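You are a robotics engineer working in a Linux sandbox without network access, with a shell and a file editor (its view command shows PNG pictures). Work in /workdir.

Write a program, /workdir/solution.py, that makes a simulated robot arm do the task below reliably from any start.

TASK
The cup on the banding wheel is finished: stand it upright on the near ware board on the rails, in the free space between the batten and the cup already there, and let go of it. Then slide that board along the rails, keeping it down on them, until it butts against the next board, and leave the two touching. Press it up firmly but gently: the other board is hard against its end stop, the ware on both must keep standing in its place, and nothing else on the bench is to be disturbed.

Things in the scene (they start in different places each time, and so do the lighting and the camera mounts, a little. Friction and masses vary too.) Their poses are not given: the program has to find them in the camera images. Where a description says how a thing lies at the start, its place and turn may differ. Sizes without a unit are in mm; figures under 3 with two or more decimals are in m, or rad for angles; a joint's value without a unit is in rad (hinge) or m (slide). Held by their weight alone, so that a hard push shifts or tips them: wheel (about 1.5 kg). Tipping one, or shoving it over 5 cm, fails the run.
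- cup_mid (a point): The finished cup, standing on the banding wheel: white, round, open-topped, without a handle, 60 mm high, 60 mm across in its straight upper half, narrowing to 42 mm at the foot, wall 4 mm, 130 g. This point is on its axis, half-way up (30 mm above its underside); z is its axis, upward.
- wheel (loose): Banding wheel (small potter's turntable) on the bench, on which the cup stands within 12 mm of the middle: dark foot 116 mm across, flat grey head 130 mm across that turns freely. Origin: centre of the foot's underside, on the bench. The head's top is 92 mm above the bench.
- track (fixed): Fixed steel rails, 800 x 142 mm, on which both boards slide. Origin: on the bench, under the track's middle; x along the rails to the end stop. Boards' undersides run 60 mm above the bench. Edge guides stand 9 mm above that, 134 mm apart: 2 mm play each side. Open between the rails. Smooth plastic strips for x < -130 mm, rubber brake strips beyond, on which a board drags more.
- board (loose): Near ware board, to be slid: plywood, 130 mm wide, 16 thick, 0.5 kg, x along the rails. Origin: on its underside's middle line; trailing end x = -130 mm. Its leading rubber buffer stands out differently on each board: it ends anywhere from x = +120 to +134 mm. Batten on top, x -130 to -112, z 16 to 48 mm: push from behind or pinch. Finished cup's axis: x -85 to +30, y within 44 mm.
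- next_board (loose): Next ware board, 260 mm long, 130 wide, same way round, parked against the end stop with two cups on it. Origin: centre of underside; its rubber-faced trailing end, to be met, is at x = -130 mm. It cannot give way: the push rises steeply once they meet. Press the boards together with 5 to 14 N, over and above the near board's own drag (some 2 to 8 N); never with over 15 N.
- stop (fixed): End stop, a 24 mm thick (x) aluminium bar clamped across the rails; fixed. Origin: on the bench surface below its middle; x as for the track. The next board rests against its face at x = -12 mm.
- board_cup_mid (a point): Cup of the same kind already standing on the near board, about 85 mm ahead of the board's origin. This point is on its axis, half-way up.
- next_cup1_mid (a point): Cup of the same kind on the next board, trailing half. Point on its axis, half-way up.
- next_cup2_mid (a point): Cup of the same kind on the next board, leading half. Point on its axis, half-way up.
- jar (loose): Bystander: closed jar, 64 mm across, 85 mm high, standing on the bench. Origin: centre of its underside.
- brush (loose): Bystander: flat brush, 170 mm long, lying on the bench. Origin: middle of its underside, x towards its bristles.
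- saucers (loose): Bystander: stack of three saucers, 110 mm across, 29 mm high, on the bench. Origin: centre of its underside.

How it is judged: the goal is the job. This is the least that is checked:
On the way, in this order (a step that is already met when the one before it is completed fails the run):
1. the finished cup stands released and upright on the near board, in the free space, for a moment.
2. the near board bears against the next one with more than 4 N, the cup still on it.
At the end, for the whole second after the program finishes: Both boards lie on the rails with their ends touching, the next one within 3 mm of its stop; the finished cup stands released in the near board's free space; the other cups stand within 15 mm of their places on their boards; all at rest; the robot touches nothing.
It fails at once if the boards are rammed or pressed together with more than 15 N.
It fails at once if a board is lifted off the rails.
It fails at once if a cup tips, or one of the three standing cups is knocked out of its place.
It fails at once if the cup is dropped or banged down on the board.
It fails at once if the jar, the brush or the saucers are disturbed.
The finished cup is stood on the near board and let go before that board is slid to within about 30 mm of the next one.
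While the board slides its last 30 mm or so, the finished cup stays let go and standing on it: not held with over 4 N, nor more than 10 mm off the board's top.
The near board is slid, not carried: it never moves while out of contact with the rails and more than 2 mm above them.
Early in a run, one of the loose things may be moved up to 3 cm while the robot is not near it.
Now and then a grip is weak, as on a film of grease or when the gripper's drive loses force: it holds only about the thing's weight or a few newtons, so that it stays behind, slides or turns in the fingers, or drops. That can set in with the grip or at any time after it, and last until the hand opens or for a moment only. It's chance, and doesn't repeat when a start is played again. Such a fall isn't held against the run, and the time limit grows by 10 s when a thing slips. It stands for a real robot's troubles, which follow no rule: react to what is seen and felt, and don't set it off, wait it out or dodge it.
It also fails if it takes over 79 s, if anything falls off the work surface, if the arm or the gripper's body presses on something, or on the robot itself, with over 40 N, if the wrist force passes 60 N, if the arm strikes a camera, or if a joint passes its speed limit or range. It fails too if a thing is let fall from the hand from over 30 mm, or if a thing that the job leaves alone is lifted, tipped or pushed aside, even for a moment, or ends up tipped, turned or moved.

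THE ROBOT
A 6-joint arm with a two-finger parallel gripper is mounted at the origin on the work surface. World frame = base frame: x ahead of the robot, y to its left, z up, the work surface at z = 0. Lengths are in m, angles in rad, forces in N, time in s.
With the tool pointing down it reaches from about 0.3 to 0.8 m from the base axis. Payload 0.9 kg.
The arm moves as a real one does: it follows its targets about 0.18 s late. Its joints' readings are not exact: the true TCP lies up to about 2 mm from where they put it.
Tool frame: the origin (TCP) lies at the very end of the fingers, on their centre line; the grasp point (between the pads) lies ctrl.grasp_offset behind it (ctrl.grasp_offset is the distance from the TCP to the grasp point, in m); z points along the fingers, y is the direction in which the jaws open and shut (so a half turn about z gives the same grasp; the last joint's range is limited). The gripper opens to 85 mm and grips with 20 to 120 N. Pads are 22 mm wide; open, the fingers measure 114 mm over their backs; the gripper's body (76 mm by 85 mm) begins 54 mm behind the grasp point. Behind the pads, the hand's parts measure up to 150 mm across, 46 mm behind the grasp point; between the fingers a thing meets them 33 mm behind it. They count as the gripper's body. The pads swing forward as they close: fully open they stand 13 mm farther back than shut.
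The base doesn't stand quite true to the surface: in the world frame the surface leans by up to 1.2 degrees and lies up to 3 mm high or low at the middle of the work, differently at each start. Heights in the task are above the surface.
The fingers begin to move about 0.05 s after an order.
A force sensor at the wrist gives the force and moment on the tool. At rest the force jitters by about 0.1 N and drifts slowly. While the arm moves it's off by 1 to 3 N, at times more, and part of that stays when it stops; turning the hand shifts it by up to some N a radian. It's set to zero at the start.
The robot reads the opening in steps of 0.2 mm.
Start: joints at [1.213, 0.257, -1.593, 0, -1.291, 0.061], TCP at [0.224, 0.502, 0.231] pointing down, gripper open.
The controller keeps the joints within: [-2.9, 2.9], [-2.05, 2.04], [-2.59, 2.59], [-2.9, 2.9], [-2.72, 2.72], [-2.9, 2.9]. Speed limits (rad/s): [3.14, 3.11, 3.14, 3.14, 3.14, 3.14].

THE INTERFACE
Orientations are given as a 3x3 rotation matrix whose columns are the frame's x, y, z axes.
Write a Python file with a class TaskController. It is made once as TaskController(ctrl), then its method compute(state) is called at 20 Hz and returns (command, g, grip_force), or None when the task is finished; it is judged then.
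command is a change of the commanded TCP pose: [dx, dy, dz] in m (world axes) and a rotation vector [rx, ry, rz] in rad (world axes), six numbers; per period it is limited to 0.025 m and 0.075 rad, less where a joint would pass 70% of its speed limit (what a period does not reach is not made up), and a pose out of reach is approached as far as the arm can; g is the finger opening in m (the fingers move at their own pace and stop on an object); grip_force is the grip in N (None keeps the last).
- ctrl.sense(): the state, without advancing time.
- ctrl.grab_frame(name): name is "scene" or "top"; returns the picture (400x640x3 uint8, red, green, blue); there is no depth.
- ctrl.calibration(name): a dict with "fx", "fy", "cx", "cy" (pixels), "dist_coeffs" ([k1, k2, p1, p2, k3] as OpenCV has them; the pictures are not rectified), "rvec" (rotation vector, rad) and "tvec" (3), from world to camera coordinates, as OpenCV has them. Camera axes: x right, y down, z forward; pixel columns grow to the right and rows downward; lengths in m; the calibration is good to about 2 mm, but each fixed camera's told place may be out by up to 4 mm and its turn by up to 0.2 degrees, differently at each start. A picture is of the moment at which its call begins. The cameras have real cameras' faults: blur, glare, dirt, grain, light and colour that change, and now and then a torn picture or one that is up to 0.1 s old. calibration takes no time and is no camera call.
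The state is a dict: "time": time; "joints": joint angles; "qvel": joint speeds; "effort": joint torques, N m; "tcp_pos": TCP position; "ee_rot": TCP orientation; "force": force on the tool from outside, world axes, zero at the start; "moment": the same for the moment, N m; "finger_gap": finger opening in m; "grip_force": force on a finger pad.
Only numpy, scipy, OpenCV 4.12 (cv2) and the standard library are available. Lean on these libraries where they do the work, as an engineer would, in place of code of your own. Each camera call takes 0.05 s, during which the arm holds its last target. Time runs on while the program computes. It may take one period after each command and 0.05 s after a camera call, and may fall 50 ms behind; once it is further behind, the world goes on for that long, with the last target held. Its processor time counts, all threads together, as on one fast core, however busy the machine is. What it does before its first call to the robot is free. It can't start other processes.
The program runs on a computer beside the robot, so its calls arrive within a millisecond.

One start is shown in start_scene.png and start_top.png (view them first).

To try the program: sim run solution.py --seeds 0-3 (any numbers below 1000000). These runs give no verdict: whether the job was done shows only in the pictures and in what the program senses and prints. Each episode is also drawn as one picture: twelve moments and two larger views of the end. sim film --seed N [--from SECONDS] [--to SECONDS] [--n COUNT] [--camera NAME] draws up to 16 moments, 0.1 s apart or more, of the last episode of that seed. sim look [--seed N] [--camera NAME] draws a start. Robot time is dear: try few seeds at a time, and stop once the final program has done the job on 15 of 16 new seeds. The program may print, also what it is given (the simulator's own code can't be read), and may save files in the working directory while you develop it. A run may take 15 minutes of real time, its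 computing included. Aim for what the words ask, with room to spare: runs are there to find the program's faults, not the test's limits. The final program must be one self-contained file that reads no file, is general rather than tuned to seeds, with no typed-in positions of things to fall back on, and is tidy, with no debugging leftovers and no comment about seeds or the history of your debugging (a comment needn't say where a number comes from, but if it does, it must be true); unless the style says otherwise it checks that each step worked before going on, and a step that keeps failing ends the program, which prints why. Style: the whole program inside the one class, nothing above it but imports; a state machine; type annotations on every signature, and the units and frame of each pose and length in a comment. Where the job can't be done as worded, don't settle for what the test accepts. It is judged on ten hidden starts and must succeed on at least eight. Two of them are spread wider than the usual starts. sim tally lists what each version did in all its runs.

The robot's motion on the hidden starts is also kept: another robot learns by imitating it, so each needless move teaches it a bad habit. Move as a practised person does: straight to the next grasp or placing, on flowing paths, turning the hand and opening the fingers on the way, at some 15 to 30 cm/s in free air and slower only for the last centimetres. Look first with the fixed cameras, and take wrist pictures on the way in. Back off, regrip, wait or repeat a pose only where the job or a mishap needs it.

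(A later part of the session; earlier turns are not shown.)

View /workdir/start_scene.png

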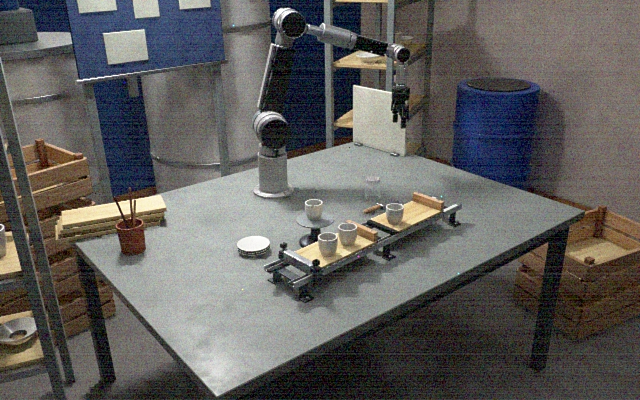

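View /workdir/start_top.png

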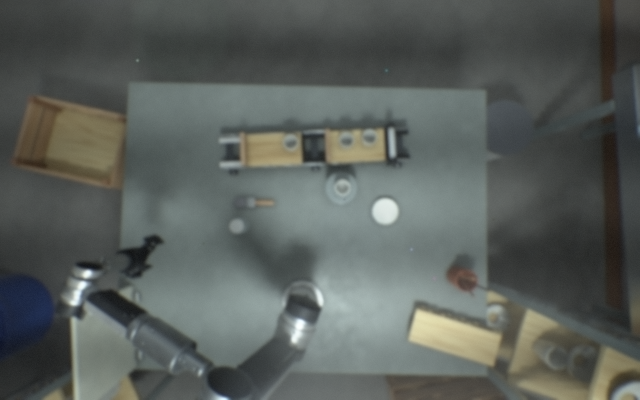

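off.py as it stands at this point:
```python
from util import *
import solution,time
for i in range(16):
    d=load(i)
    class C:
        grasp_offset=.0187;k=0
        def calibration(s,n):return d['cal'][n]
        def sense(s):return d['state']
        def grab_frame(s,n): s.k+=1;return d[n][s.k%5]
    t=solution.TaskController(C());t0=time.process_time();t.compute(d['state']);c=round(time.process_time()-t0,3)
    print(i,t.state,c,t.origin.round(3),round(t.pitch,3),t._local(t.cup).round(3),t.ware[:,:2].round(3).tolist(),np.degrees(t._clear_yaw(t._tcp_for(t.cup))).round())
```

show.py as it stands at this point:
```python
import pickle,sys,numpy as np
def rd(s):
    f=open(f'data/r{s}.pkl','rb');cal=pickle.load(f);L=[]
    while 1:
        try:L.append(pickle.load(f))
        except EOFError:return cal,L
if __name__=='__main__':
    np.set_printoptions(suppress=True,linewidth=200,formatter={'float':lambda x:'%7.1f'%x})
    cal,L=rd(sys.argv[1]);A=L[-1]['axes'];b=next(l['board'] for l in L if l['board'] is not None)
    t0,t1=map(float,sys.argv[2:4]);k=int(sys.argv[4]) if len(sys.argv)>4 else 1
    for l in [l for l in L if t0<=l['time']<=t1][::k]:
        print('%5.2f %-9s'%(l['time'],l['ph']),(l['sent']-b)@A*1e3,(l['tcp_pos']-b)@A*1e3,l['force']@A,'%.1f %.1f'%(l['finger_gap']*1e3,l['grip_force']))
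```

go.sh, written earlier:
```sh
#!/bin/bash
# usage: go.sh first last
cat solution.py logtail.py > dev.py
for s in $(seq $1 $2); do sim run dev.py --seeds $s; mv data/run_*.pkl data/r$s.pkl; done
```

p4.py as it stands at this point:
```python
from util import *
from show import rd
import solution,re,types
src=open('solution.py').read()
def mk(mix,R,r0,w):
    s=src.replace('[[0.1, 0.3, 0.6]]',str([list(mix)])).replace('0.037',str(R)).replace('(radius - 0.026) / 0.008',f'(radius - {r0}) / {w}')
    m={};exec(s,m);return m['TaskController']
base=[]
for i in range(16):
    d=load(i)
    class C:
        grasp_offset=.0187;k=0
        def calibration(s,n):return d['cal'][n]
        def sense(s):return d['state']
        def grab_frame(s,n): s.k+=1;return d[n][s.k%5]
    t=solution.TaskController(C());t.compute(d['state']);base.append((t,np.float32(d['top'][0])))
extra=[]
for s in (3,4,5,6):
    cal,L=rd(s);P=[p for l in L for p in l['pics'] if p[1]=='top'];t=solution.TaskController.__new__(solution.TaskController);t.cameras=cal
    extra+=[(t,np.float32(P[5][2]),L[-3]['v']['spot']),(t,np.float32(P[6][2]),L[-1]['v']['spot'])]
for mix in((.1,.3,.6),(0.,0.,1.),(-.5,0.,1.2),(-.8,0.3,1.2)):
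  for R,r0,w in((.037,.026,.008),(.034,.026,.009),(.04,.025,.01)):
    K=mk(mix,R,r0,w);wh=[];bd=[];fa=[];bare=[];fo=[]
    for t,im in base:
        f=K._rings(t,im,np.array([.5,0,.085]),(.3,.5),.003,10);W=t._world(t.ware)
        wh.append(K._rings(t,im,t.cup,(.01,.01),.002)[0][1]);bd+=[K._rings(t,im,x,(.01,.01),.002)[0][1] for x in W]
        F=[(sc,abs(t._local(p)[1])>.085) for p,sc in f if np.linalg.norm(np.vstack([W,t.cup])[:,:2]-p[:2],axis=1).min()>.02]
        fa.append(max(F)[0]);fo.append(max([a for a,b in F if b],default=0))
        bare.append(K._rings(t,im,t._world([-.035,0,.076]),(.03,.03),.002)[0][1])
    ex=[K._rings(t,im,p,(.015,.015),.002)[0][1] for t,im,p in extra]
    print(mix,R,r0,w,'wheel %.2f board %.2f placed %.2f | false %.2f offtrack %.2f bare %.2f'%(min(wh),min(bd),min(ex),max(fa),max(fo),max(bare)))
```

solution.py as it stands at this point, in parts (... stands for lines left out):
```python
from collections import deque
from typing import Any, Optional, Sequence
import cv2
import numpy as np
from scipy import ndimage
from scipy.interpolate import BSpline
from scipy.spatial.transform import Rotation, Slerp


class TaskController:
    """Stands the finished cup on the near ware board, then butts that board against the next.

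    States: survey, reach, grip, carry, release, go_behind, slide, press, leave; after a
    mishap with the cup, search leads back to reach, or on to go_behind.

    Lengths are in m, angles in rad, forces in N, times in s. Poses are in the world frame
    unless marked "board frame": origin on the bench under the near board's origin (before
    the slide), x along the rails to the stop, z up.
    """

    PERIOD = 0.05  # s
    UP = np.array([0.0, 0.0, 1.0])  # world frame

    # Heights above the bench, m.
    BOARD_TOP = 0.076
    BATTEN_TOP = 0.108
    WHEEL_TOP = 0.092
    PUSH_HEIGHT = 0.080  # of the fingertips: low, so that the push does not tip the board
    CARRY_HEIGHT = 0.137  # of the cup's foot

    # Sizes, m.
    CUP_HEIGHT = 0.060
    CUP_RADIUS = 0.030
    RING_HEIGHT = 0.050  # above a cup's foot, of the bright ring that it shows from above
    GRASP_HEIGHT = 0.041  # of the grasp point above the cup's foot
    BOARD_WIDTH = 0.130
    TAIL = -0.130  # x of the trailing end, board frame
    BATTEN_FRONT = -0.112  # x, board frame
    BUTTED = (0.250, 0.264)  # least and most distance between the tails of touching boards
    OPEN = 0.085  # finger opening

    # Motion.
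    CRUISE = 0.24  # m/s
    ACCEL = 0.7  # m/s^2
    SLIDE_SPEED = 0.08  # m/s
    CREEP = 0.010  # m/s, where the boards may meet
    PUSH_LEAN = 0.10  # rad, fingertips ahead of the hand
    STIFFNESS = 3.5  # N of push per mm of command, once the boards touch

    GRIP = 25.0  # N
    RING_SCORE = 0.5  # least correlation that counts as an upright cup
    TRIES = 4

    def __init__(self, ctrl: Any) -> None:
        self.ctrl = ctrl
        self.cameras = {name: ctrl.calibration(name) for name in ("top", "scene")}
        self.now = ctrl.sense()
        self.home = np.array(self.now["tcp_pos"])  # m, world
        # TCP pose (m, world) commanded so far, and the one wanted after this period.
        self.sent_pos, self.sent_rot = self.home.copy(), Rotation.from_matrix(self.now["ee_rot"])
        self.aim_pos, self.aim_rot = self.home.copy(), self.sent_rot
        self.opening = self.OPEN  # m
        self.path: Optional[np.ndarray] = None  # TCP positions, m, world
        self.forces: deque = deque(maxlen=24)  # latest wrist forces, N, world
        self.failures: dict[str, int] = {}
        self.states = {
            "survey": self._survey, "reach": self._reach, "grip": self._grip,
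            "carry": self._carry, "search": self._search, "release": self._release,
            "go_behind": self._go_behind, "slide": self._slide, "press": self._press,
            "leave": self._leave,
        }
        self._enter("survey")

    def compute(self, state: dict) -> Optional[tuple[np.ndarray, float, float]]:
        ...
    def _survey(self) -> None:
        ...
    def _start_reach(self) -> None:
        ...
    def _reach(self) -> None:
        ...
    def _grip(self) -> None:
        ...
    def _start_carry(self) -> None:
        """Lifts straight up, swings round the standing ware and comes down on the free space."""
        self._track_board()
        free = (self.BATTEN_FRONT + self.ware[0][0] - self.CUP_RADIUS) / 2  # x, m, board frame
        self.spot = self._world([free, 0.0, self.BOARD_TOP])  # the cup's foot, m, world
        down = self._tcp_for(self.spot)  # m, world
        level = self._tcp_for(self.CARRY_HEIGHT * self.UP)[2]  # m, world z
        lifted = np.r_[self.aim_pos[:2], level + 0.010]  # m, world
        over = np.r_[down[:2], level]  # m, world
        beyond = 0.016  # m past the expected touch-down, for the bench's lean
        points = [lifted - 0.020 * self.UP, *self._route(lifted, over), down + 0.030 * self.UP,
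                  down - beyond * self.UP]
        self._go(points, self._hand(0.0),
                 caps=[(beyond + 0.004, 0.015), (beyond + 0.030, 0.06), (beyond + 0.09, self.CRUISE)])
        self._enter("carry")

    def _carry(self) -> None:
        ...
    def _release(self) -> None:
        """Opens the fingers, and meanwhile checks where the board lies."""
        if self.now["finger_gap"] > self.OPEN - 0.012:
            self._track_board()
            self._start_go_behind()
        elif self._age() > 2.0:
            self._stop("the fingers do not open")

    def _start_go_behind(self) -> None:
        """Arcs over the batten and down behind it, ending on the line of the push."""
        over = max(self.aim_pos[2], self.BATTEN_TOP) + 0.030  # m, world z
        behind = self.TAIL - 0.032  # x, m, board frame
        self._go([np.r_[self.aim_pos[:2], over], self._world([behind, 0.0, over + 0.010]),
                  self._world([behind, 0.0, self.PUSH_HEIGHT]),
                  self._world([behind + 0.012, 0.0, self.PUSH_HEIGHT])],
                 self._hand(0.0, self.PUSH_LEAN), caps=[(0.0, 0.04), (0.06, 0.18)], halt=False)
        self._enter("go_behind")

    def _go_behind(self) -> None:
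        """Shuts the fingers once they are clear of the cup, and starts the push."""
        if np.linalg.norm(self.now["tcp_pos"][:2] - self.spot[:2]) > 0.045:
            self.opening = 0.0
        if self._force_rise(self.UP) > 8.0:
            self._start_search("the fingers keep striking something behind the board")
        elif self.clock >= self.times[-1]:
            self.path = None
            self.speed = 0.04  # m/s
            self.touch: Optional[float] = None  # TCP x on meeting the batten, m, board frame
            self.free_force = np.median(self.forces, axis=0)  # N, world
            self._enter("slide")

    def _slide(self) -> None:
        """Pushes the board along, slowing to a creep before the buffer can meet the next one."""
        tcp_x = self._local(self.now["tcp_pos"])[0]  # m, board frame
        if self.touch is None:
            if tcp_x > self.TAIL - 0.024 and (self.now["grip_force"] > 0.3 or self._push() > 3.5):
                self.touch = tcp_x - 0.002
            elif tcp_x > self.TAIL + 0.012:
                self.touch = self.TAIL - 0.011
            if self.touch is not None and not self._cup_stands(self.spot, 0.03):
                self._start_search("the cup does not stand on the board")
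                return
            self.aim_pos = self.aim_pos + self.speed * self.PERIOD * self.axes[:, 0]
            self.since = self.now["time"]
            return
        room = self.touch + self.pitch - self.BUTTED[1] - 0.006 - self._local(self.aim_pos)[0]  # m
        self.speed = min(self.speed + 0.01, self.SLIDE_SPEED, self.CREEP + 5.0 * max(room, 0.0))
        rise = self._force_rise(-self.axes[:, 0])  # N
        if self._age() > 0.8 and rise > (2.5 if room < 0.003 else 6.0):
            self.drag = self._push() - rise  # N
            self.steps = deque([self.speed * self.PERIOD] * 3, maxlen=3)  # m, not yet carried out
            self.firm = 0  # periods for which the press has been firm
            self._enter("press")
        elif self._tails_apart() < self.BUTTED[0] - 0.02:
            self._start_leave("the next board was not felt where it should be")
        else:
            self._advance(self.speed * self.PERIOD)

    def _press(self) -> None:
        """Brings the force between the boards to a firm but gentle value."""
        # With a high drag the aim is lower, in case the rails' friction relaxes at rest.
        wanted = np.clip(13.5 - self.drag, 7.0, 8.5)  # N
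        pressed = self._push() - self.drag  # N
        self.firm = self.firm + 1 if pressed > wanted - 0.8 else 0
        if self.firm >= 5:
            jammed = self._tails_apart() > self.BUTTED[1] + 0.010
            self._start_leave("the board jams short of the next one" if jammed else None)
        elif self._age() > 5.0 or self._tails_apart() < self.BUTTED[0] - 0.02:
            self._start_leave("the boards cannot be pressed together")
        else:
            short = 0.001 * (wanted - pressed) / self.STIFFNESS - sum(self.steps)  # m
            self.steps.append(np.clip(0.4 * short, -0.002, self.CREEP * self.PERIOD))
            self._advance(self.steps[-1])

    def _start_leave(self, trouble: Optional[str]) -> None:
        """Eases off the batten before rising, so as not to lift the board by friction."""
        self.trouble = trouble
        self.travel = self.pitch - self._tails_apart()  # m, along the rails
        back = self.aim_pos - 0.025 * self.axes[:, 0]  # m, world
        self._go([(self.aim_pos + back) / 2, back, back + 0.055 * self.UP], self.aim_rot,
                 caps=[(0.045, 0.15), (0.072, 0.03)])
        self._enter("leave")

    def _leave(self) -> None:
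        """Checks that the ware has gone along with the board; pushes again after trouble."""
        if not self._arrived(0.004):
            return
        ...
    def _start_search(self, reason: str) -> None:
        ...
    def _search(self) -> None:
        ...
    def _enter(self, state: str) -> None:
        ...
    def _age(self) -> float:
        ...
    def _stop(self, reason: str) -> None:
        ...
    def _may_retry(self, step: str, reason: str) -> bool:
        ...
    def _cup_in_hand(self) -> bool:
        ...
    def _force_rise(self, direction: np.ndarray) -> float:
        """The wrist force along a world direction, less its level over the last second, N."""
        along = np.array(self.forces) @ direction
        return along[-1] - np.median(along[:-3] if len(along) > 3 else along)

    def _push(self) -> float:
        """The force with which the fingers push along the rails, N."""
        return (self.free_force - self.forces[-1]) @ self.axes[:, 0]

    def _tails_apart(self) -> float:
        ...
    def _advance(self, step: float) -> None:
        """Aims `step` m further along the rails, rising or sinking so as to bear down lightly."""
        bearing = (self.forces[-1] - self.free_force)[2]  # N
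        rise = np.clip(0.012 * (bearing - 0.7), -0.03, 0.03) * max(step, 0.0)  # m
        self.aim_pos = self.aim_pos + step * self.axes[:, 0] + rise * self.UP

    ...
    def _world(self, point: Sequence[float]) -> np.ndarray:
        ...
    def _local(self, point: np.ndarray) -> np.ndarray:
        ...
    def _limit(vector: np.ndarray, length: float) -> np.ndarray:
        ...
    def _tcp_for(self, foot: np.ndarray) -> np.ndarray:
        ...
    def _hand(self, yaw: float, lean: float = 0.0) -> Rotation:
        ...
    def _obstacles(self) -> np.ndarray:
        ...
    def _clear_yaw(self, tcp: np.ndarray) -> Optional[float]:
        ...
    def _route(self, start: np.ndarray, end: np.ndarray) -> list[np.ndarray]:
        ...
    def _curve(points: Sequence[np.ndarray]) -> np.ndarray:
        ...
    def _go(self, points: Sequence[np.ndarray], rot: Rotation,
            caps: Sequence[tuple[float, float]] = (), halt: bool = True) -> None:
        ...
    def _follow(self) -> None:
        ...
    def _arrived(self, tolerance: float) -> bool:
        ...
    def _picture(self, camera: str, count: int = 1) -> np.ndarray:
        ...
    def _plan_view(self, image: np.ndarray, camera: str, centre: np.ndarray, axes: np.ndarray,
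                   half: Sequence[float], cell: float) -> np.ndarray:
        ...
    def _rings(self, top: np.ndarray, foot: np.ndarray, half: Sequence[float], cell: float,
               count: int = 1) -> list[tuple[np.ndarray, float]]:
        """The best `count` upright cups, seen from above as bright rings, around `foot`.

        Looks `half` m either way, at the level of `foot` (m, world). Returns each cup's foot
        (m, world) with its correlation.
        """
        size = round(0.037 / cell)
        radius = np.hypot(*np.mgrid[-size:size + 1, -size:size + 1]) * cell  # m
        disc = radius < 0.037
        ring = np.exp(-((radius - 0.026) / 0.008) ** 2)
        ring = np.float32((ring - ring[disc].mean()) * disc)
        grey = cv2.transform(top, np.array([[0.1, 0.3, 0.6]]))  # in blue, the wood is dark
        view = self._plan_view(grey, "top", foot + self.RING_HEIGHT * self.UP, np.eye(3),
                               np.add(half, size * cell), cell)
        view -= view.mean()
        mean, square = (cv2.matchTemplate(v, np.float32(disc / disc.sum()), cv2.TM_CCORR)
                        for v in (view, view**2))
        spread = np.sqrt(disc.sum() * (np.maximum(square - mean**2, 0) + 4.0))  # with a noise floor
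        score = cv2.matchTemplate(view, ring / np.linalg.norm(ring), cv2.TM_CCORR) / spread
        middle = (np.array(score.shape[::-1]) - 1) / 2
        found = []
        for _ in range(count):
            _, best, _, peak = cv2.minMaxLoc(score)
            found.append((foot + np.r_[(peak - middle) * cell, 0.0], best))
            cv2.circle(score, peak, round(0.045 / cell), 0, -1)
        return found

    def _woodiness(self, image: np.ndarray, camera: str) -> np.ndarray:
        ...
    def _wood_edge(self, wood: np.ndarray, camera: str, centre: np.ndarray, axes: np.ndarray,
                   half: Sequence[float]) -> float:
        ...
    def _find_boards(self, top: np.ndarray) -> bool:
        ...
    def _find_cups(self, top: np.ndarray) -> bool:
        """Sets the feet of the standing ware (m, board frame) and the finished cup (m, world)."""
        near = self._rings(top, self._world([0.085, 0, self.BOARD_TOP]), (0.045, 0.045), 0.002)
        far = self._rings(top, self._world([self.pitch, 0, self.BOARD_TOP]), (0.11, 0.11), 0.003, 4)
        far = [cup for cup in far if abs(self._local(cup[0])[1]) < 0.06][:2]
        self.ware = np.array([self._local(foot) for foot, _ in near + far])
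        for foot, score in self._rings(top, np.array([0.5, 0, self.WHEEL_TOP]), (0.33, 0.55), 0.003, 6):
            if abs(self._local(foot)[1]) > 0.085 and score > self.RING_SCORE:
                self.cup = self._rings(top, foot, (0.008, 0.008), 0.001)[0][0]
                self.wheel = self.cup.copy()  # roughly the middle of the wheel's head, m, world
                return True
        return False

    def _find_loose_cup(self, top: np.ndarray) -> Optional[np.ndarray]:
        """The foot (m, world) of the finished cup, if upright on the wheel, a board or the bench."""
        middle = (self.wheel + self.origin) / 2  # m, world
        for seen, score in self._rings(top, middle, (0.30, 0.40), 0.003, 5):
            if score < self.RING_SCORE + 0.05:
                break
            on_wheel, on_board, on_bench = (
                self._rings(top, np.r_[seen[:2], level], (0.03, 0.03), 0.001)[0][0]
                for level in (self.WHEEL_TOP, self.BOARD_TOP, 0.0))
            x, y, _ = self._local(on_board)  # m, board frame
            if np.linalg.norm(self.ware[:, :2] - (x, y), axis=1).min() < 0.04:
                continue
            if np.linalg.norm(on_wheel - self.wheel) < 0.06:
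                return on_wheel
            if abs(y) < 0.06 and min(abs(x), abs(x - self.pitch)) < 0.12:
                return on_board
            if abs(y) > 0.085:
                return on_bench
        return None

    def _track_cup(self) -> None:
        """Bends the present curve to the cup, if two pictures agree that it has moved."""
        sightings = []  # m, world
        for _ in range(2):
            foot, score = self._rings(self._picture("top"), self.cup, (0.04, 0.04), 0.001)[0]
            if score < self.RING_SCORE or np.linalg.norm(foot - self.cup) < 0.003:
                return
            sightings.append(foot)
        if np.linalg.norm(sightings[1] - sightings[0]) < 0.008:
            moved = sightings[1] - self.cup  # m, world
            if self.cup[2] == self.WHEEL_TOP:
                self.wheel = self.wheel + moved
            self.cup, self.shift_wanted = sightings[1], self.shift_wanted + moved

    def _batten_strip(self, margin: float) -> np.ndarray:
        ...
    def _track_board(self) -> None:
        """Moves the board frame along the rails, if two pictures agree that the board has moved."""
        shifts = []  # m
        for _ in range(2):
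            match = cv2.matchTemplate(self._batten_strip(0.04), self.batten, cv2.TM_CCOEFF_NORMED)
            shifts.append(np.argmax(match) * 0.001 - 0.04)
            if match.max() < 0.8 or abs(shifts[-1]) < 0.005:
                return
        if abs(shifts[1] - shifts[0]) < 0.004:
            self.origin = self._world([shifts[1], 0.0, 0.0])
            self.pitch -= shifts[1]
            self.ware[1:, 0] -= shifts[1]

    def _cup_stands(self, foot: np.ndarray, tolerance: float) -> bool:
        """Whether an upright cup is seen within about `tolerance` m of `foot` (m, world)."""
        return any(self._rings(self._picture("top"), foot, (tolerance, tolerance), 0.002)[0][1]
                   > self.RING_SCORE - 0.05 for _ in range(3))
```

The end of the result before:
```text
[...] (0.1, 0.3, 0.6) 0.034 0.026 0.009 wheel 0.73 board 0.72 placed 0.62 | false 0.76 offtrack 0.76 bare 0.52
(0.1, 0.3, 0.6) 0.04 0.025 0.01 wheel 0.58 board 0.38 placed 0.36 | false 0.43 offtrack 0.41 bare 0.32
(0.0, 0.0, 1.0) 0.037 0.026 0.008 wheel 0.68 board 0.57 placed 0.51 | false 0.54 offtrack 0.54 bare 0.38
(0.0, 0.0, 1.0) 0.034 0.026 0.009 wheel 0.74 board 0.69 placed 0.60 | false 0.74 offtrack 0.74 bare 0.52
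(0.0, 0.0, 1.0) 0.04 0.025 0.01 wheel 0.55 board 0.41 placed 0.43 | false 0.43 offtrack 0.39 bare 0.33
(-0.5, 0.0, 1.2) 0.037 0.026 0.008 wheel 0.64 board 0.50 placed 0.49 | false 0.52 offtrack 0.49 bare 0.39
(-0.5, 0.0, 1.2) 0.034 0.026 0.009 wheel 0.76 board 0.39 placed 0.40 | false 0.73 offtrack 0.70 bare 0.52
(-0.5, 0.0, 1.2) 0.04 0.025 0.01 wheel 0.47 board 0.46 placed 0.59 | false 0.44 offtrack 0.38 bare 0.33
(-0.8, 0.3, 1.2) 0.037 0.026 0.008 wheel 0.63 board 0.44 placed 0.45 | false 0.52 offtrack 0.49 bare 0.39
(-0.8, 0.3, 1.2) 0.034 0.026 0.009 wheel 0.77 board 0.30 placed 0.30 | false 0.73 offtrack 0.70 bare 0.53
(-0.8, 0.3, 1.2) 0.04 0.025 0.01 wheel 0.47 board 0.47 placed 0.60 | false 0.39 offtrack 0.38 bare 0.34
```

```bash
cd /workdir; python - <<'E'
s=open('p4.py').read()
s=s.replace("def mk(mix,R,r0,w):","def mk(mix,R,r0,w,sg,k):").replace("    m={};exec","""    s=s.replace('view -= view.mean()',f'view = np.tanh((view-cv2.GaussianBlur(view,(0,0),{sg}/cell))/{k})*{k}*4').replace('np.add(half, size * cell)','np.add(half, size * cell)')
    m={};exec""")
s=s.replace("for mix in((.1,.3,.6),(0.,0.,1.),(-.5,0.,1.2),(-.8,0.3,1.2)):","for mix,sg,k in[((.1,.3,.6),sg,k) for sg in(.005,.008,.014) for k in(2,6,100)]:").replace("((.037,.026,.008),(.034,.026,.009),(.04,.025,.01))","((.038,.026,.007),(.042,.026,.007))").replace("K=mk(mix,R,r0,w)","K=mk(mix,R,r0,w,sg,k)").replace("print(mix,","print(sg,k,")
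open('p5.py','w').write(s)
E
python p5.py
```

```text
0.005 2 0.038 0.026 0.007 wheel 0.76 board 0.59 placed 0.55 | false 0.53 offtrack 0.53 bare 0.34
0.005 2 0.042 0.026 0.007 wheel 0.75 board 0.56 placed 0.50 | false 0.62 offtrack 0.62 bare 0.40
0.005 6 0.038 0.026 0.007 wheel 0.78 board 0.63 placed 0.61 | false 0.61 offtrack 0.61 bare 0.39
0.005 6 0.042 0.026 0.007 wheel 0.79 board 0.61 placed 0.57 | false 0.68 offtrack 0.68 bare 0.45
0.005 100 0.038 0.026 0.007 wheel 0.78 board 0.63 placed 0.61 | false 0.63 offtrack 0.63 bare 0.40
0.005 100 0.042 0.026 0.007 wheel 0.78 board 0.61 placed 0.58 | false 0.68 offtrack 0.68 bare 0.44
0.008 2 0.038 0.026 0.007 wheel 0.73 board 0.55 placed 0.52 | false 0.55 offtrack 0.55 bare 0.41
0.008 2 0.042 0.026 0.007 wheel 0.72 board 0.48 placed 0.42 | false 0.54 offtrack 0.54 bare 0.42
0.008 6 0.038 0.026 0.007 wheel 0.80 board 0.61 placed 0.58 | false 0.56 offtrack 0.56 bare 0.41
0.008 6 0.042 0.026 0.007 wheel 0.79 board 0.58 placed 0.50 | false 0.61 offtrack 0.61 bare 0.45
0.008 100 0.038 0.026 0.007 wheel 0.81 board 0.64 placed 0.61 | false 0.55 offtrack 0.55 bare 0.42
0.008 100 0.042 0.026 0.007 wheel 0.80 board 0.61 placed 0.55 | false 0.63 offtrack 0.63 bare 0.46
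0.014 2 0.038 0.026 0.007 wheel 0.63 board 0.50 placed 0.51 | false 0.53 offtrack 0.53 bare 0.48
0.014 2 0.042 0.026 0.007 wheel 0.59 board 0.39 placed 0.37 | false 0.52 offtrack 0.52 bare 0.38
0.014 6 0.038 0.026 0.007 wheel 0.73 board 0.56 placed 0.54 | false 0.58 offtrack 0.58 bare 0.42
0.014 6 0.042 0.026 0.007 wheel 0.70 board 0.46 placed 0.42 | false 0.53 offtrack 0.53 bare 0.41
0.014 100 0.038 0.026 0.007 wheel 0.76 board 0.63 placed 0.60 | false 0.58 offtrack 0.57 bare 0.40
0.014 100 0.042 0.026 0.007 wheel 0.75 board 0.54 placed 0.50 | false 0.56 offtrack 0.51 bare 0.44
```

```bash
cd /workdir; python - <<'E'
s=open('solution.py').read()
def R(a,b):
    global s
    assert s.count(a)==1,a
    s=s.replace(a,b)
R('''        size = round(0.037 / cell)''','''        size = round(0.038 / cell)''')
R('disc = radius < 0.037','disc = radius < 0.038')
R('/ 0.008) ** 2)','/ 0.007) ** 2)')
R('view -= view.mean()','view -= cv2.GaussianBlur(view, (0, 0), 0.008 / cell)  # sheds shadows and glare')
R('0) + 4.0))','0) + 0.25))')
R('RING_SCORE = 0.5  # least correlation that counts as an upright cup','''CUP_FOUND = 0.58  # least correlation for an upright cup looked for anywhere
    CUP_CONFIRMED = 0.47  # and for one looked for where it should be''')
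R('and score > self.RING_SCORE:','and score > self.CUP_FOUND:')
R('score < self.RING_SCORE + 0.05','score < self.CUP_FOUND')
R('score < self.RING_SCORE or','score < self.CUP_FOUND or')
R('> self.RING_SCORE - 0.05','> self.CUP_CONFIRMED')
R('abs(shifts[-1]) < 0.005','abs(shifts[-1]) < 0.007')
a=s.index('    def _start_go_behind');b=s.index('    def _start_leave')
s=s[:a]+'''    def _start_go_behind(self) -> None:
        """Arcs over the batten and down behind it, ending on the line of the push."""
        over = max(self.aim_pos[2], self.BATTEN_TOP) + 0.030  # m, world z
        behind = self.TAIL - 0.040  # x, m, board frame
        self._go([np.r_[self.aim_pos[:2], over], self._world([behind, 0.0, over + 0.010]),
                  self._world([behind, 0.0, self.PUSH_HEIGHT]),
                  self._world([behind + 0.014, 0.0, self.PUSH_HEIGHT])],
                 self._hand(0.0, self.PUSH_LEAN), caps=[(0.0, 0.04), (0.06, 0.18)], halt=False)
        self._enter("go_behind")

    def _go_behind(self) -> None:
        """Shuts the fingers once they are clear of the cup, and checks that it stands."""
        if np.linalg.norm(self.now["tcp_pos"][:2] - self.spot[:2]) > 0.045:
            self.opening = 0.0
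        if self._force_rise(self.UP) > 8.0:
            self._start_search("the fingers keep striking something behind the board")
        elif self.clock >= self.times[-1]:
            if self._cup_stands(self.spot, 0.02):
                self.path = None
                self.speed = 0.04  # m/s
                self.free_force = np.median(self.forces, axis=0)  # N, world
                self._enter("meet")
            else:
                self._start_search("the cup does not stand on the board")

    def _meet(self) -> None:
        """Runs up to the batten on a slight descent, so that friction holds the board down."""
        x = self._local(self.now["tcp_pos"])[0]  # m, board frame
        if x > self.MEET - 0.015 and (self.now["grip_force"] > 0.3 or self._push() > 3.5):
            self.touch = x - self.speed * self.PERIOD / 2  # x of the TCP at contact, m, board frame
            self._enter("slide")
        elif x > self.MEET + 0.020:
            self.touch = self.MEET  # too light a drag to be felt; the press will tell
            self._enter("slide")
        self.aim_pos = self.aim_pos + self.speed * self.PERIOD * (self.axes[:, 0] - 0.1 * self.UP)

    def _slide(self) -> None:
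        """Pushes the board along, slowing to a creep before the buffer can meet the next one."""
        earliest = min(self.touch, self.MEET + 0.002) + self.pitch - self.BUTTED[1]  # x, board frame
        room = earliest - 0.005 - self._local(self.aim_pos)[0]  # m
        self.speed = min(self.speed + 0.01, self.SLIDE_SPEED, self.CREEP + 5.0 * max(room, 0.0))
        rise = self._force_rise(-self.axes[:, 0])  # N
        if self._age() > 0.5 and rise > (2.5 if room < 0.0 else 6.0):
            self.drag = self._push() - rise  # N
            self.met = self._tails_apart()  # m
            self.steps = deque([self.speed * self.PERIOD] * 3, maxlen=3)  # m, not yet carried out
            self.firm = 0  # periods for which the press has been firm
            self._enter("press")
        elif self._tails_apart() < self.BUTTED[0] - 0.02:
            self._start_leave("the next board was not felt where it should be")
        else:
            self._advance(self.speed * self.PERIOD)

    def _press(self) -> None:
        """Brings the force between the boards to a firm but gentle value."""
        # With a high drag the aim is lower, in case the rails' friction relaxes at rest.
        wanted = np.clip(13.5 - self.drag, 7.5, 8.5)  # N
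        pressed = self._push() - self.drag  # N
        self.firm = self.firm + 1 if pressed > wanted - 0.8 else 0
        if self.firm >= 4:
            jammed = self._tails_apart() > self.BUTTED[1] + 0.012
            self._start_leave("the board jams short of the next one" if jammed else None)
        elif self.met - self._tails_apart() > 0.003 and pressed < 4.0:
            self.speed = self.CREEP  # the board still moves: that rise was only drag
            self.state = "slide"
            self.since -= 0.5
        elif self._age() > 5.0:
            self._start_leave("the boards cannot be pressed together")
        else:
            short = 0.001 * (wanted - pressed) / self.STIFFNESS - sum(self.steps)  # m
            self.steps.append(np.clip(0.5 * short, -0.002, self.CREEP * self.PERIOD))
            self._advance(self.steps[-1])

'''+s[b:]
R('''            self.state = "slide"
            self.since -= 0.5
''','''            self._enter("slide")
''')
R('''        if self._age() > 0.5 and rise > (2.5 if room < 0.0 else 6.0):''','''        under_way = self.pitch - self._tails_apart() > 0.025 or self._age() > 0.5
        if under_way and rise > (2.5 if room < 0.0 else 6.0):''')
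R('"go_behind": self._go_behind, "slide": self._slide, "press": self._press,\n            "leave": self._leave,','"go_behind": self._go_behind, "meet": self._meet, "slide": self._slide,\n            "press": self._press, "leave": self._leave,')
R('go_behind, slide, press, leave; after a\n    mishap','go_behind, meet, slide, press, leave; after\n    a mishap')
R('    BATTEN_FRONT','    MEET = -0.141  # x of the TCP when the side of the pads meets that end, board frame\n    BATTEN_FRONT') if 0 else None
s=s.replace('    BATTEN_FRONT = ','    MEET = -0.141  # x of the TCP when the side of the pads meets that end, board frame\n    BATTEN_FRONT = ')
R('deque(maxlen=24)','deque(maxlen=16)')
R('less its level over the last second','less its recent level')
R('''        bearing = (self.forces[-1] - self.free_force)[2]  # N
        rise = np.clip(0.012 * (bearing - 0.7), -0.03, 0.03)''','''        bearing = (self.forces[-1] - self.free_force)[2]  # N
        rise = np.clip(0.008 * (bearing - 1.5), -0.03, 0.03)''')
R('PUSH_HEIGHT = 0.080','PUSH_HEIGHT = 0.083')
open('solution.py','w').write(s)
E
python off.py | cut -c1-70; ./go.sh 7 12 | grep -v -e '1 run' -e printed -e drawn
cat > plot.py <<'E'
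from show import *
import cv2
def panel(s):
    cal,L=rd(s);L=[l for l in L if l['ph'] in('meet','slide','press','leave')]
    im=np.full((300,600,3),255,'uint8')
    if not L:return im
    A=L[0]['axes'];f0=L[0]['v']['free_force'];t0=L[0]['time']
    for y in range(-5,16,5):cv2.line(im,(0,220-y*13),(600,220-y*13),(200,200,200));cv2.putText(im,str(y),(0,220-y*13),0,.4,(0,0,0))
    for fn,c in((lambda l:(f0-l['force'])@A[:,0],(0,0,255)),(lambda l:(l['force']-f0)[2],(255,0,0)),(lambda l:2*l['grip_force'],(0,160,0)),(lambda l:(l['tcp_pos'][2]-.082)*1e3,(0,0,0))):
        cv2.polylines(im,[np.int32([((l['time']-t0)*90+20,220-fn(l)*13) for l in L])],False,c)
    cv2.putText(im,str(s),(30,20),0,.7,(0,0,0));return im
S=list(range(int(sys.argv[1]),int(sys.argv[2])+1));P=[panel(s) for s in S]
while len(P)%3:P.append(P[0]*0)
cv2.imwrite('pics/p.png',np.vstack([np.hstack(P[i:i+3]) for i in range(0,len(P),3)]))
E
python plot.py 7 12
```

View /workdir/pics/p.png

```text
0 reach 0.104 [0.699 0.158 0.   ] 0.349 [ 0.048 -0.148  0.092] [[0.089
1 reach 0.095 [0.635 0.245 0.   ] 0.371 [ 0.306 -0.169  0.092] [[0.062
2 reach 0.099 [0.551 0.193 0.   ] 0.368 [ 0.311 -0.158  0.092] [[0.066
3 reach 0.098 [0.658 0.116 0.   ] 0.368 [ 0.071 -0.12   0.092] [[0.079
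4 reach 0.091 [0.586 0.138 0.   ] 0.368 [ 0.087 -0.133  0.092] [[0.063
5 reach 0.092 [0.609 0.203 0.   ] 0.367 [ 0.285 -0.191  0.092] [[0.075
6 reach 0.083 [0.638 0.185 0.   ] 0.397 [ 0.287 -0.218  0.092] [[0.067
7 reach 0.095 [0.608 0.126 0.   ] 0.383 [ 0.224 -0.22   0.092] [[0.083
8 reach 0.092 [0.649 0.202 0.   ] 0.392 [ 0.129 -0.179  0.092] [[0.082
9 reach 0.09 [0.62  0.149 0.   ] 0.382 [ 0.194 -0.184  0.092] [[0.087,
10 reach 0.082 [0.605 0.179 0.   ] 0.361 [ 0.351 -0.175  0.092] [[0.07
11 reach 0.08 [0.567 0.046 0.   ] 0.353 [ 0.07  -0.132  0.092] [[0.085
12 reach 0.093 [0.622 0.148 0.   ] 0.386 [ 0.152 -0.187  0.092] [[0.08
13 reach 0.086 [0.638 0.258 0.   ] 0.386 [ 0.395 -0.138  0.092] [[0.05
14 reach 0.076 [0.605 0.127 0.   ] 0.356 [ 0.208 -0.21   0.092] [[0.06
15 reach 0.081 [0.671 0.189 0.   ] 0.363 [ 0.282 -0.17   0.092] [[0.08
seed 7: ran (19.85 s)
  peaks (forces smoothed over 0.04 s; joint_speed as a share of its limit): {'wrist_N': 17.14, 'joint_speed': 0.28}
    0.00>reach [ring [0. 0.] 0.85] [ring [ 0. -1.] 0.84] 3.60>grip [tail 0 1.00] 3.95>carry 4.55>search [tail 0 1.00] [ring [-87. -93.] 0.76] [ring [-4. -2.] 0.87] [ring [-3. -1.] 0.83] [ring [3. 2.] 0.64] 6.05>reach [ring [0. 0.] 0.86] [ring [0. 0.] 0.85] 8.05>grip [tail 0 1.00] 8.40>carry 11.55>release (dz 1.0) [tail -3 0.97] 11.75>go_behind [ring [0. 2.] 0.63] 13.45>meet 14.15>slide 16.80>press 17.45>leave (touch -140 apart 259 drag 4.6) [ring [0. 2.] 0.63] [ring [0. 4.] 0.74] Done: the cup stands on the near board and the boards are butted.
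    18.45>done 
seed 8: ran (16.45 s)
  peaks (forces smoothed over 0.04 s; joint_speed as a share of its limit): {'wrist_N': 18.46, 'joint_speed': 0.3}
    0.00>reach [ring [1. 0.] 0.88] [ring [0. 0.] 0.85] 3.85>grip [tail 0 0.99] 4.15>carry 7.75>release (dz -0.9) [tail -4 0.95] 7.90>go_behind [ring [ 0. -2.] 0.81] 9.60>meet 10.25>slide 13.50>press 14.05>leave (touch -142 apart 254 drag 3.7) [ring [0. 0.] 0.77] [ring [0. 4.] 0.8] Done: the cup stands on the near board and the boards are butted.
    15.05>done 
seed 9: ran (15.35 s)
  peaks (forces smoothed over 0.04 s; joint_speed as a share of its limit): {'wrist_N': 18.15, 'joint_speed': 0.29}
    0.00>reach [ring [ 0. -1.] 0.82] [ring [-1.  1.] 0.78] 3.30>grip [tail 0 1.00] 3.60>carry 6.80>release (dz -2.5) [tail -2 0.97] 6.95>go_behind [ring [4. 0.] 0.72] 8.65>meet 9.40>slide 12.05>press 12.95>leave (touch -138 apart 262 drag 3.7) [ring [2. 2.] 0.79] [ring [-4.  2.] 0.66] Done: the cup stands on the near board and the boards are butted.
    13.95>done 
seed 10: ran (16.8 s)
  peaks (forces smoothed over 0.04 s; joint_speed as a share of its limit): {'wrist_N': 18.63, 'joint_speed': 0.27}
    0.00>reach [ring [0. 1.] 0.89] [ring [ 0. -1.] 0.77] 4.05>grip [tail 2 1.00] 4.40>carry 8.40>release (dz 1.5) [tail -4 0.98] 8.60>go_behind [ring [-2.  2.] 0.73] 10.30>meet 11.00>slide 13.70>press 14.40>leave (touch -140 apart 256 drag 3.4) [ring [-2.  2.] 0.79] [ring [-6.  0.] 0.72] Done: the cup stands on the near board and the boards are butted.
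    15.40>done 
seed 11: ran (14.25 s)
  peaks (forces smoothed over 0.04 s; joint_speed as a share of its limit): {'wrist_N': 12.91, 'joint_speed': 0.28}
    0.00>reach [ring [0. 0.] 0.85] [ring [0. 0.] 0.83] 3.50>grip [tail -1 1.00] 3.85>carry 6.45>release (dz 1.4) [tail -1 1.00] 6.65>go_behind [ring [-8. -2.] 0.79] 8.35>meet 9.05>slide 11.30>press 11.85>leave (touch -140 apart 260 drag 3.5) [ring [-6.  0.] 0.77] [ring [0. 2.] 0.76] Done: the cup stands on the near board and the boards are butted.
    12.85>done 
seed 12: ran (15.0 s)
  peaks (forces smoothed over 0.04 s; joint_speed as a share of its limit): {'wrist_N': 13.77, 'joint_speed': 0.28}
    0.00>reach [ring [0. 0.] 0.82] [ring [-1. -1.] 0.85] 3.45>grip [tail 0 1.00] 3.80>carry 6.80>release (dz 1.3) [tail -1 0.97] 7.00>go_behind [ring [ 0. -2.] 0.75] 8.70>meet 9.45>slide 12.05>press 12.60>leave (touch -138 apart 261 drag 4.1) [ring [2. 0.] 0.77] [ring [-2.  2.] 0.83] Done: the cup stands on the near board and the boards are butted.
    13.60>done
```

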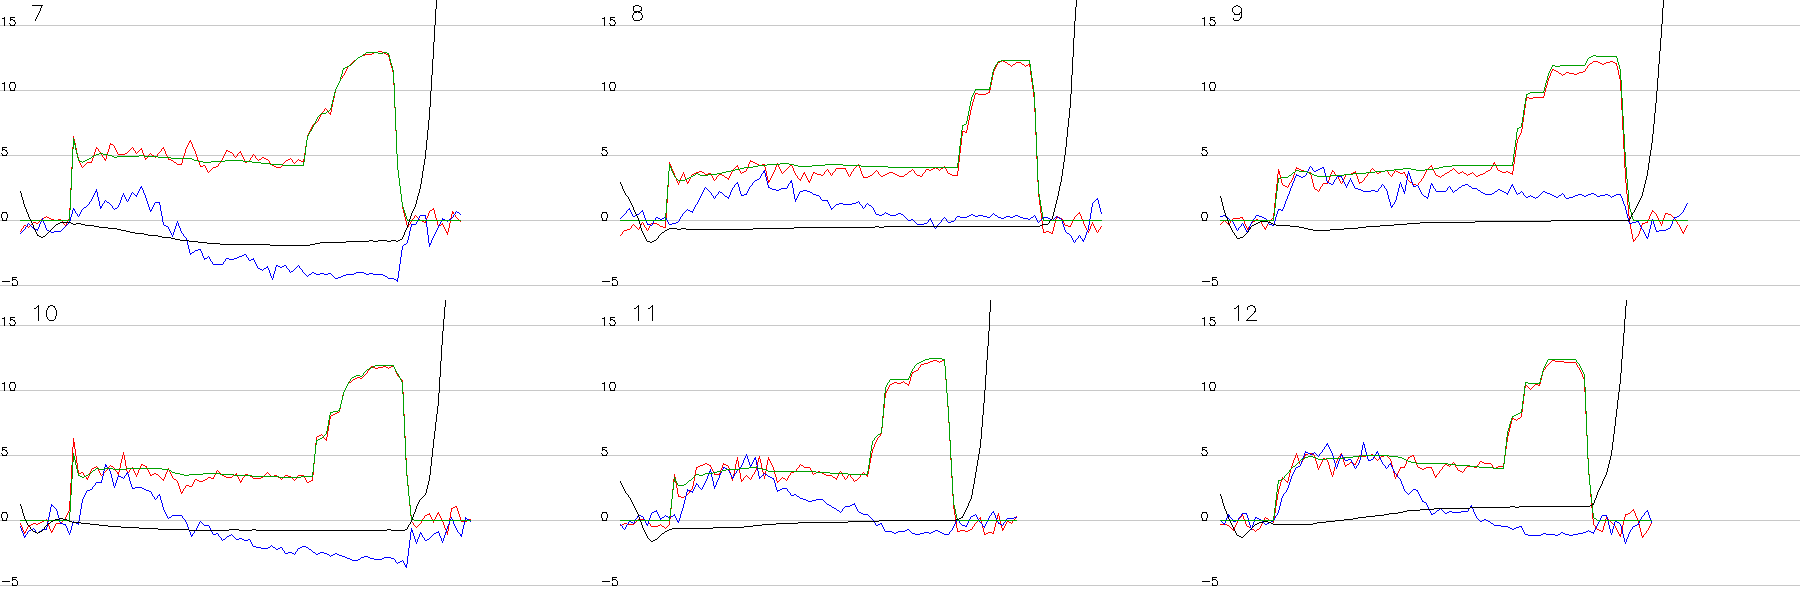

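```bash
cd /workdir; f(){ python show.py $@ | awk '{gsub(/ +/," ");gsub(/\[ /,"[");print}'; echo; }; f 7 3.6 5.2; f 7 14.1 16.9 4; sim film --seed 7 --from 3.8 --to 8.4 --n 12
```

```text
 3.60 reach [193.8 -183.9 114.3] [193.8 -183.8 118.8] [-1.0 -0.7 -0.7] 85.0 0.0
 3.65 grip [193.8 -183.9 114.3] [193.8 -183.9 117.1] [-0.3 -0.2 -0.4] 85.0 0.0
 3.70 grip [193.8 -183.9 114.3] [193.7 -183.8 116.3] [0.1 -0.3 -0.5] 79.5 0.0
 3.75 grip [193.8 -183.9 114.3] [193.7 -183.7 115.8] [0.1 -0.7 -0.2] 72.7 0.0
 3.80 grip [193.8 -183.9 114.3] [193.7 -183.6 115.6] [0.2 -0.2 -0.3] 65.7 0.0
 3.85 grip [193.8 -183.9 114.3] [193.7 -183.1 115.8] [1.3 1.2 12.9] 60.4 25.0
 3.90 grip [193.8 -183.9 114.3] [193.7 -183.2 115.8] [0.1 -0.3 17.6] 60.4 25.3
 3.95 grip [193.8 -183.9 115.8] [193.7 -183.2 115.8] [0.1 -0.4 17.1] 60.4 25.3
 4.05 carry [193.8 -183.9 118.9] [193.7 -183.4 115.4] [-0.4 0.1 -0.2] 60.4 18.2
 4.10 carry [193.8 -183.9 123.8] [193.7 -183.4 115.4] [-0.1 -0.9 -0.1] 58.3 6.6
 4.15 carry [193.8 -183.9 130.5] [193.7 -183.4 115.4] [-0.2 -0.5 -0.1] 58.3 6.0
 4.20 carry [193.8 -183.9 138.9] [193.6 -184.2 115.4] [0.8 0.6 -0.4] 58.5 4.0
 4.25 carry [193.8 -183.9 149.0] [193.5 -186.2 116.5] [0.5 -0.2 -2.2] 58.5 3.8
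 4.30 carry [193.5 -183.6 160.7] [193.5 -187.0 120.4] [-0.1 -0.8 -1.2] 58.5 3.4
 4.35 carry [185.2 -176.7 165.2] [193.5 -186.7 127.0] [-0.0 -0.6 -0.8] 58.5 2.7
 4.40 carry [176.0 -169.1 166.6] [193.5 -186.0 135.3] [1.3 0.3 -0.9] 58.5 2.0
 4.45 carry [166.8 -161.4 167.2] [193.3 -184.7 144.5] [-0.5 -0.1 -1.1] 58.3 2.4
 4.50 carry [157.6 -153.7 167.3] [191.2 -181.5 152.8] [0.6 -1.7 -0.3] 54.7 0.0
 4.55 carry [176.9 -168.8 162.8] [186.4 -176.2 159.3] [0.4 -0.2 0.7] 47.3 0.0
 4.60 search [186.4 -176.2 163.6] [179.7 -169.8 164.3] [-0.6 -0.8 0.7] 39.4 0.0
 4.65 search [186.4 -176.2 168.3] [173.9 -164.7 166.3] [-2.5 1.3 0.7] 45.4 0.0
 4.70 search [186.4 -176.2 174.8] [173.2 -164.8 165.7] [-0.9 1.1 1.3] 52.6 0.0
 4.75 search [186.4 -176.2 183.1] [175.9 -167.6 164.9] [-0.9 0.3 -0.7] 60.0 0.0
 4.80 search [186.4 -176.2 193.1] [179.5 -171.3 165.6] [-0.3 -1.4 -0.0] 67.2 0.0
 4.85 search [186.4 -176.2 204.7] [182.3 -173.8 169.0] [0.3 0.1 -0.5] 74.0 0.0
 4.90 search [186.2 -176.3 216.7] [184.0 -176.5 173.5] [1.0 -1.5 -1.2] 80.6 0.0
 4.95 search [176.4 -180.1 221.9] [184.9 -177.9 180.6] [0.4 -0.4 -0.5] 84.8 0.0
 5.00 search [165.5 -184.4 224.1] [185.4 -178.1 189.6] [-0.3 0.2 1.0] 85.0 0.0
 5.05 search [154.4 -188.8 225.6] [185.2 -178.1 199.4] [-0.1 -0.0 -0.3] 85.0 0.0
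 5.10 search [143.3 -193.1 226.7] [182.8 -179.1 207.8] [0.2 0.4 1.3] 85.0 0.0
 5.15 search [132.1 -197.5 227.6] [177.2 -181.4 214.2] [2.4 0.1 -1.4] 85.0 0.0
 5.20 search [121.0 -201.9 228.2] [168.9 -183.2 220.0] [1.3 0.5 0.6] 85.0 0.0

14.10 meet [-132.0 0.0 80.6] [-141.0 0.1 81.8] [-0.2 -0.1 -0.1] 0.0 0.0
14.30 slide [-121.0 0.0 80.3] [-134.2 0.4 81.6] [-4.6 -0.8 1.2] 0.0 2.3
14.50 slide [-105.0 0.0 80.4] [-123.5 0.2 81.4] [-4.7 -0.4 1.6] 0.0 2.5
14.70 slide [-89.0 0.0 80.3] [-107.9 0.1 81.2] [-5.2 -0.6 2.2] 0.0 2.4
14.90 slide [-73.0 0.0 80.4] [-91.2 0.1 80.9] [-5.6 0.1 2.7] 0.0 2.5
15.10 slide [-57.0 0.0 80.4] [-74.9 0.0 80.7] [-5.3 0.3 1.5] 0.0 2.4
15.30 slide [-41.0 -0.0 80.1] [-58.8 -0.1 80.5] [-4.4 0.8 0.0] 0.0 2.4
15.50 slide [-30.9 0.0 79.8] [-42.9 -0.1 80.3] [-5.3 -0.3 -2.2] 0.0 2.3
15.70 slide [-27.6 0.0 79.8] [-32.2 -0.0 80.2] [-4.2 0.6 -3.3] 0.0 2.2
15.90 slide [-25.6 0.0 79.7] [-28.5 -0.0 80.1] [-5.3 -0.2 -2.9] 0.0 2.3
16.10 slide [-23.6 0.0 79.6] [-26.3 -0.0 80.1] [-4.7 -0.8 -3.0] 0.0 2.2
16.30 slide [-21.6 0.0 79.6] [-24.1 0.0 80.1] [-4.8 -0.4 -3.5] 0.0 2.2
16.50 slide [-19.6 0.0 79.5] [-22.1 0.1 80.1] [-4.6 -0.0 -3.4] 0.0 2.1
16.70 slide [-17.6 0.0 79.5] [-20.1 0.1 80.0] [-4.6 0.2 -3.9] 0.0 2.1
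16.90 press [-16.9 0.0 79.4] [-19.1 0.8 80.2] [-8.2 0.9 -4.0] 0.0 4.1

picture: /workdir/pics/part_0_7.png
```

View /workdir/pics/part_0_7.png

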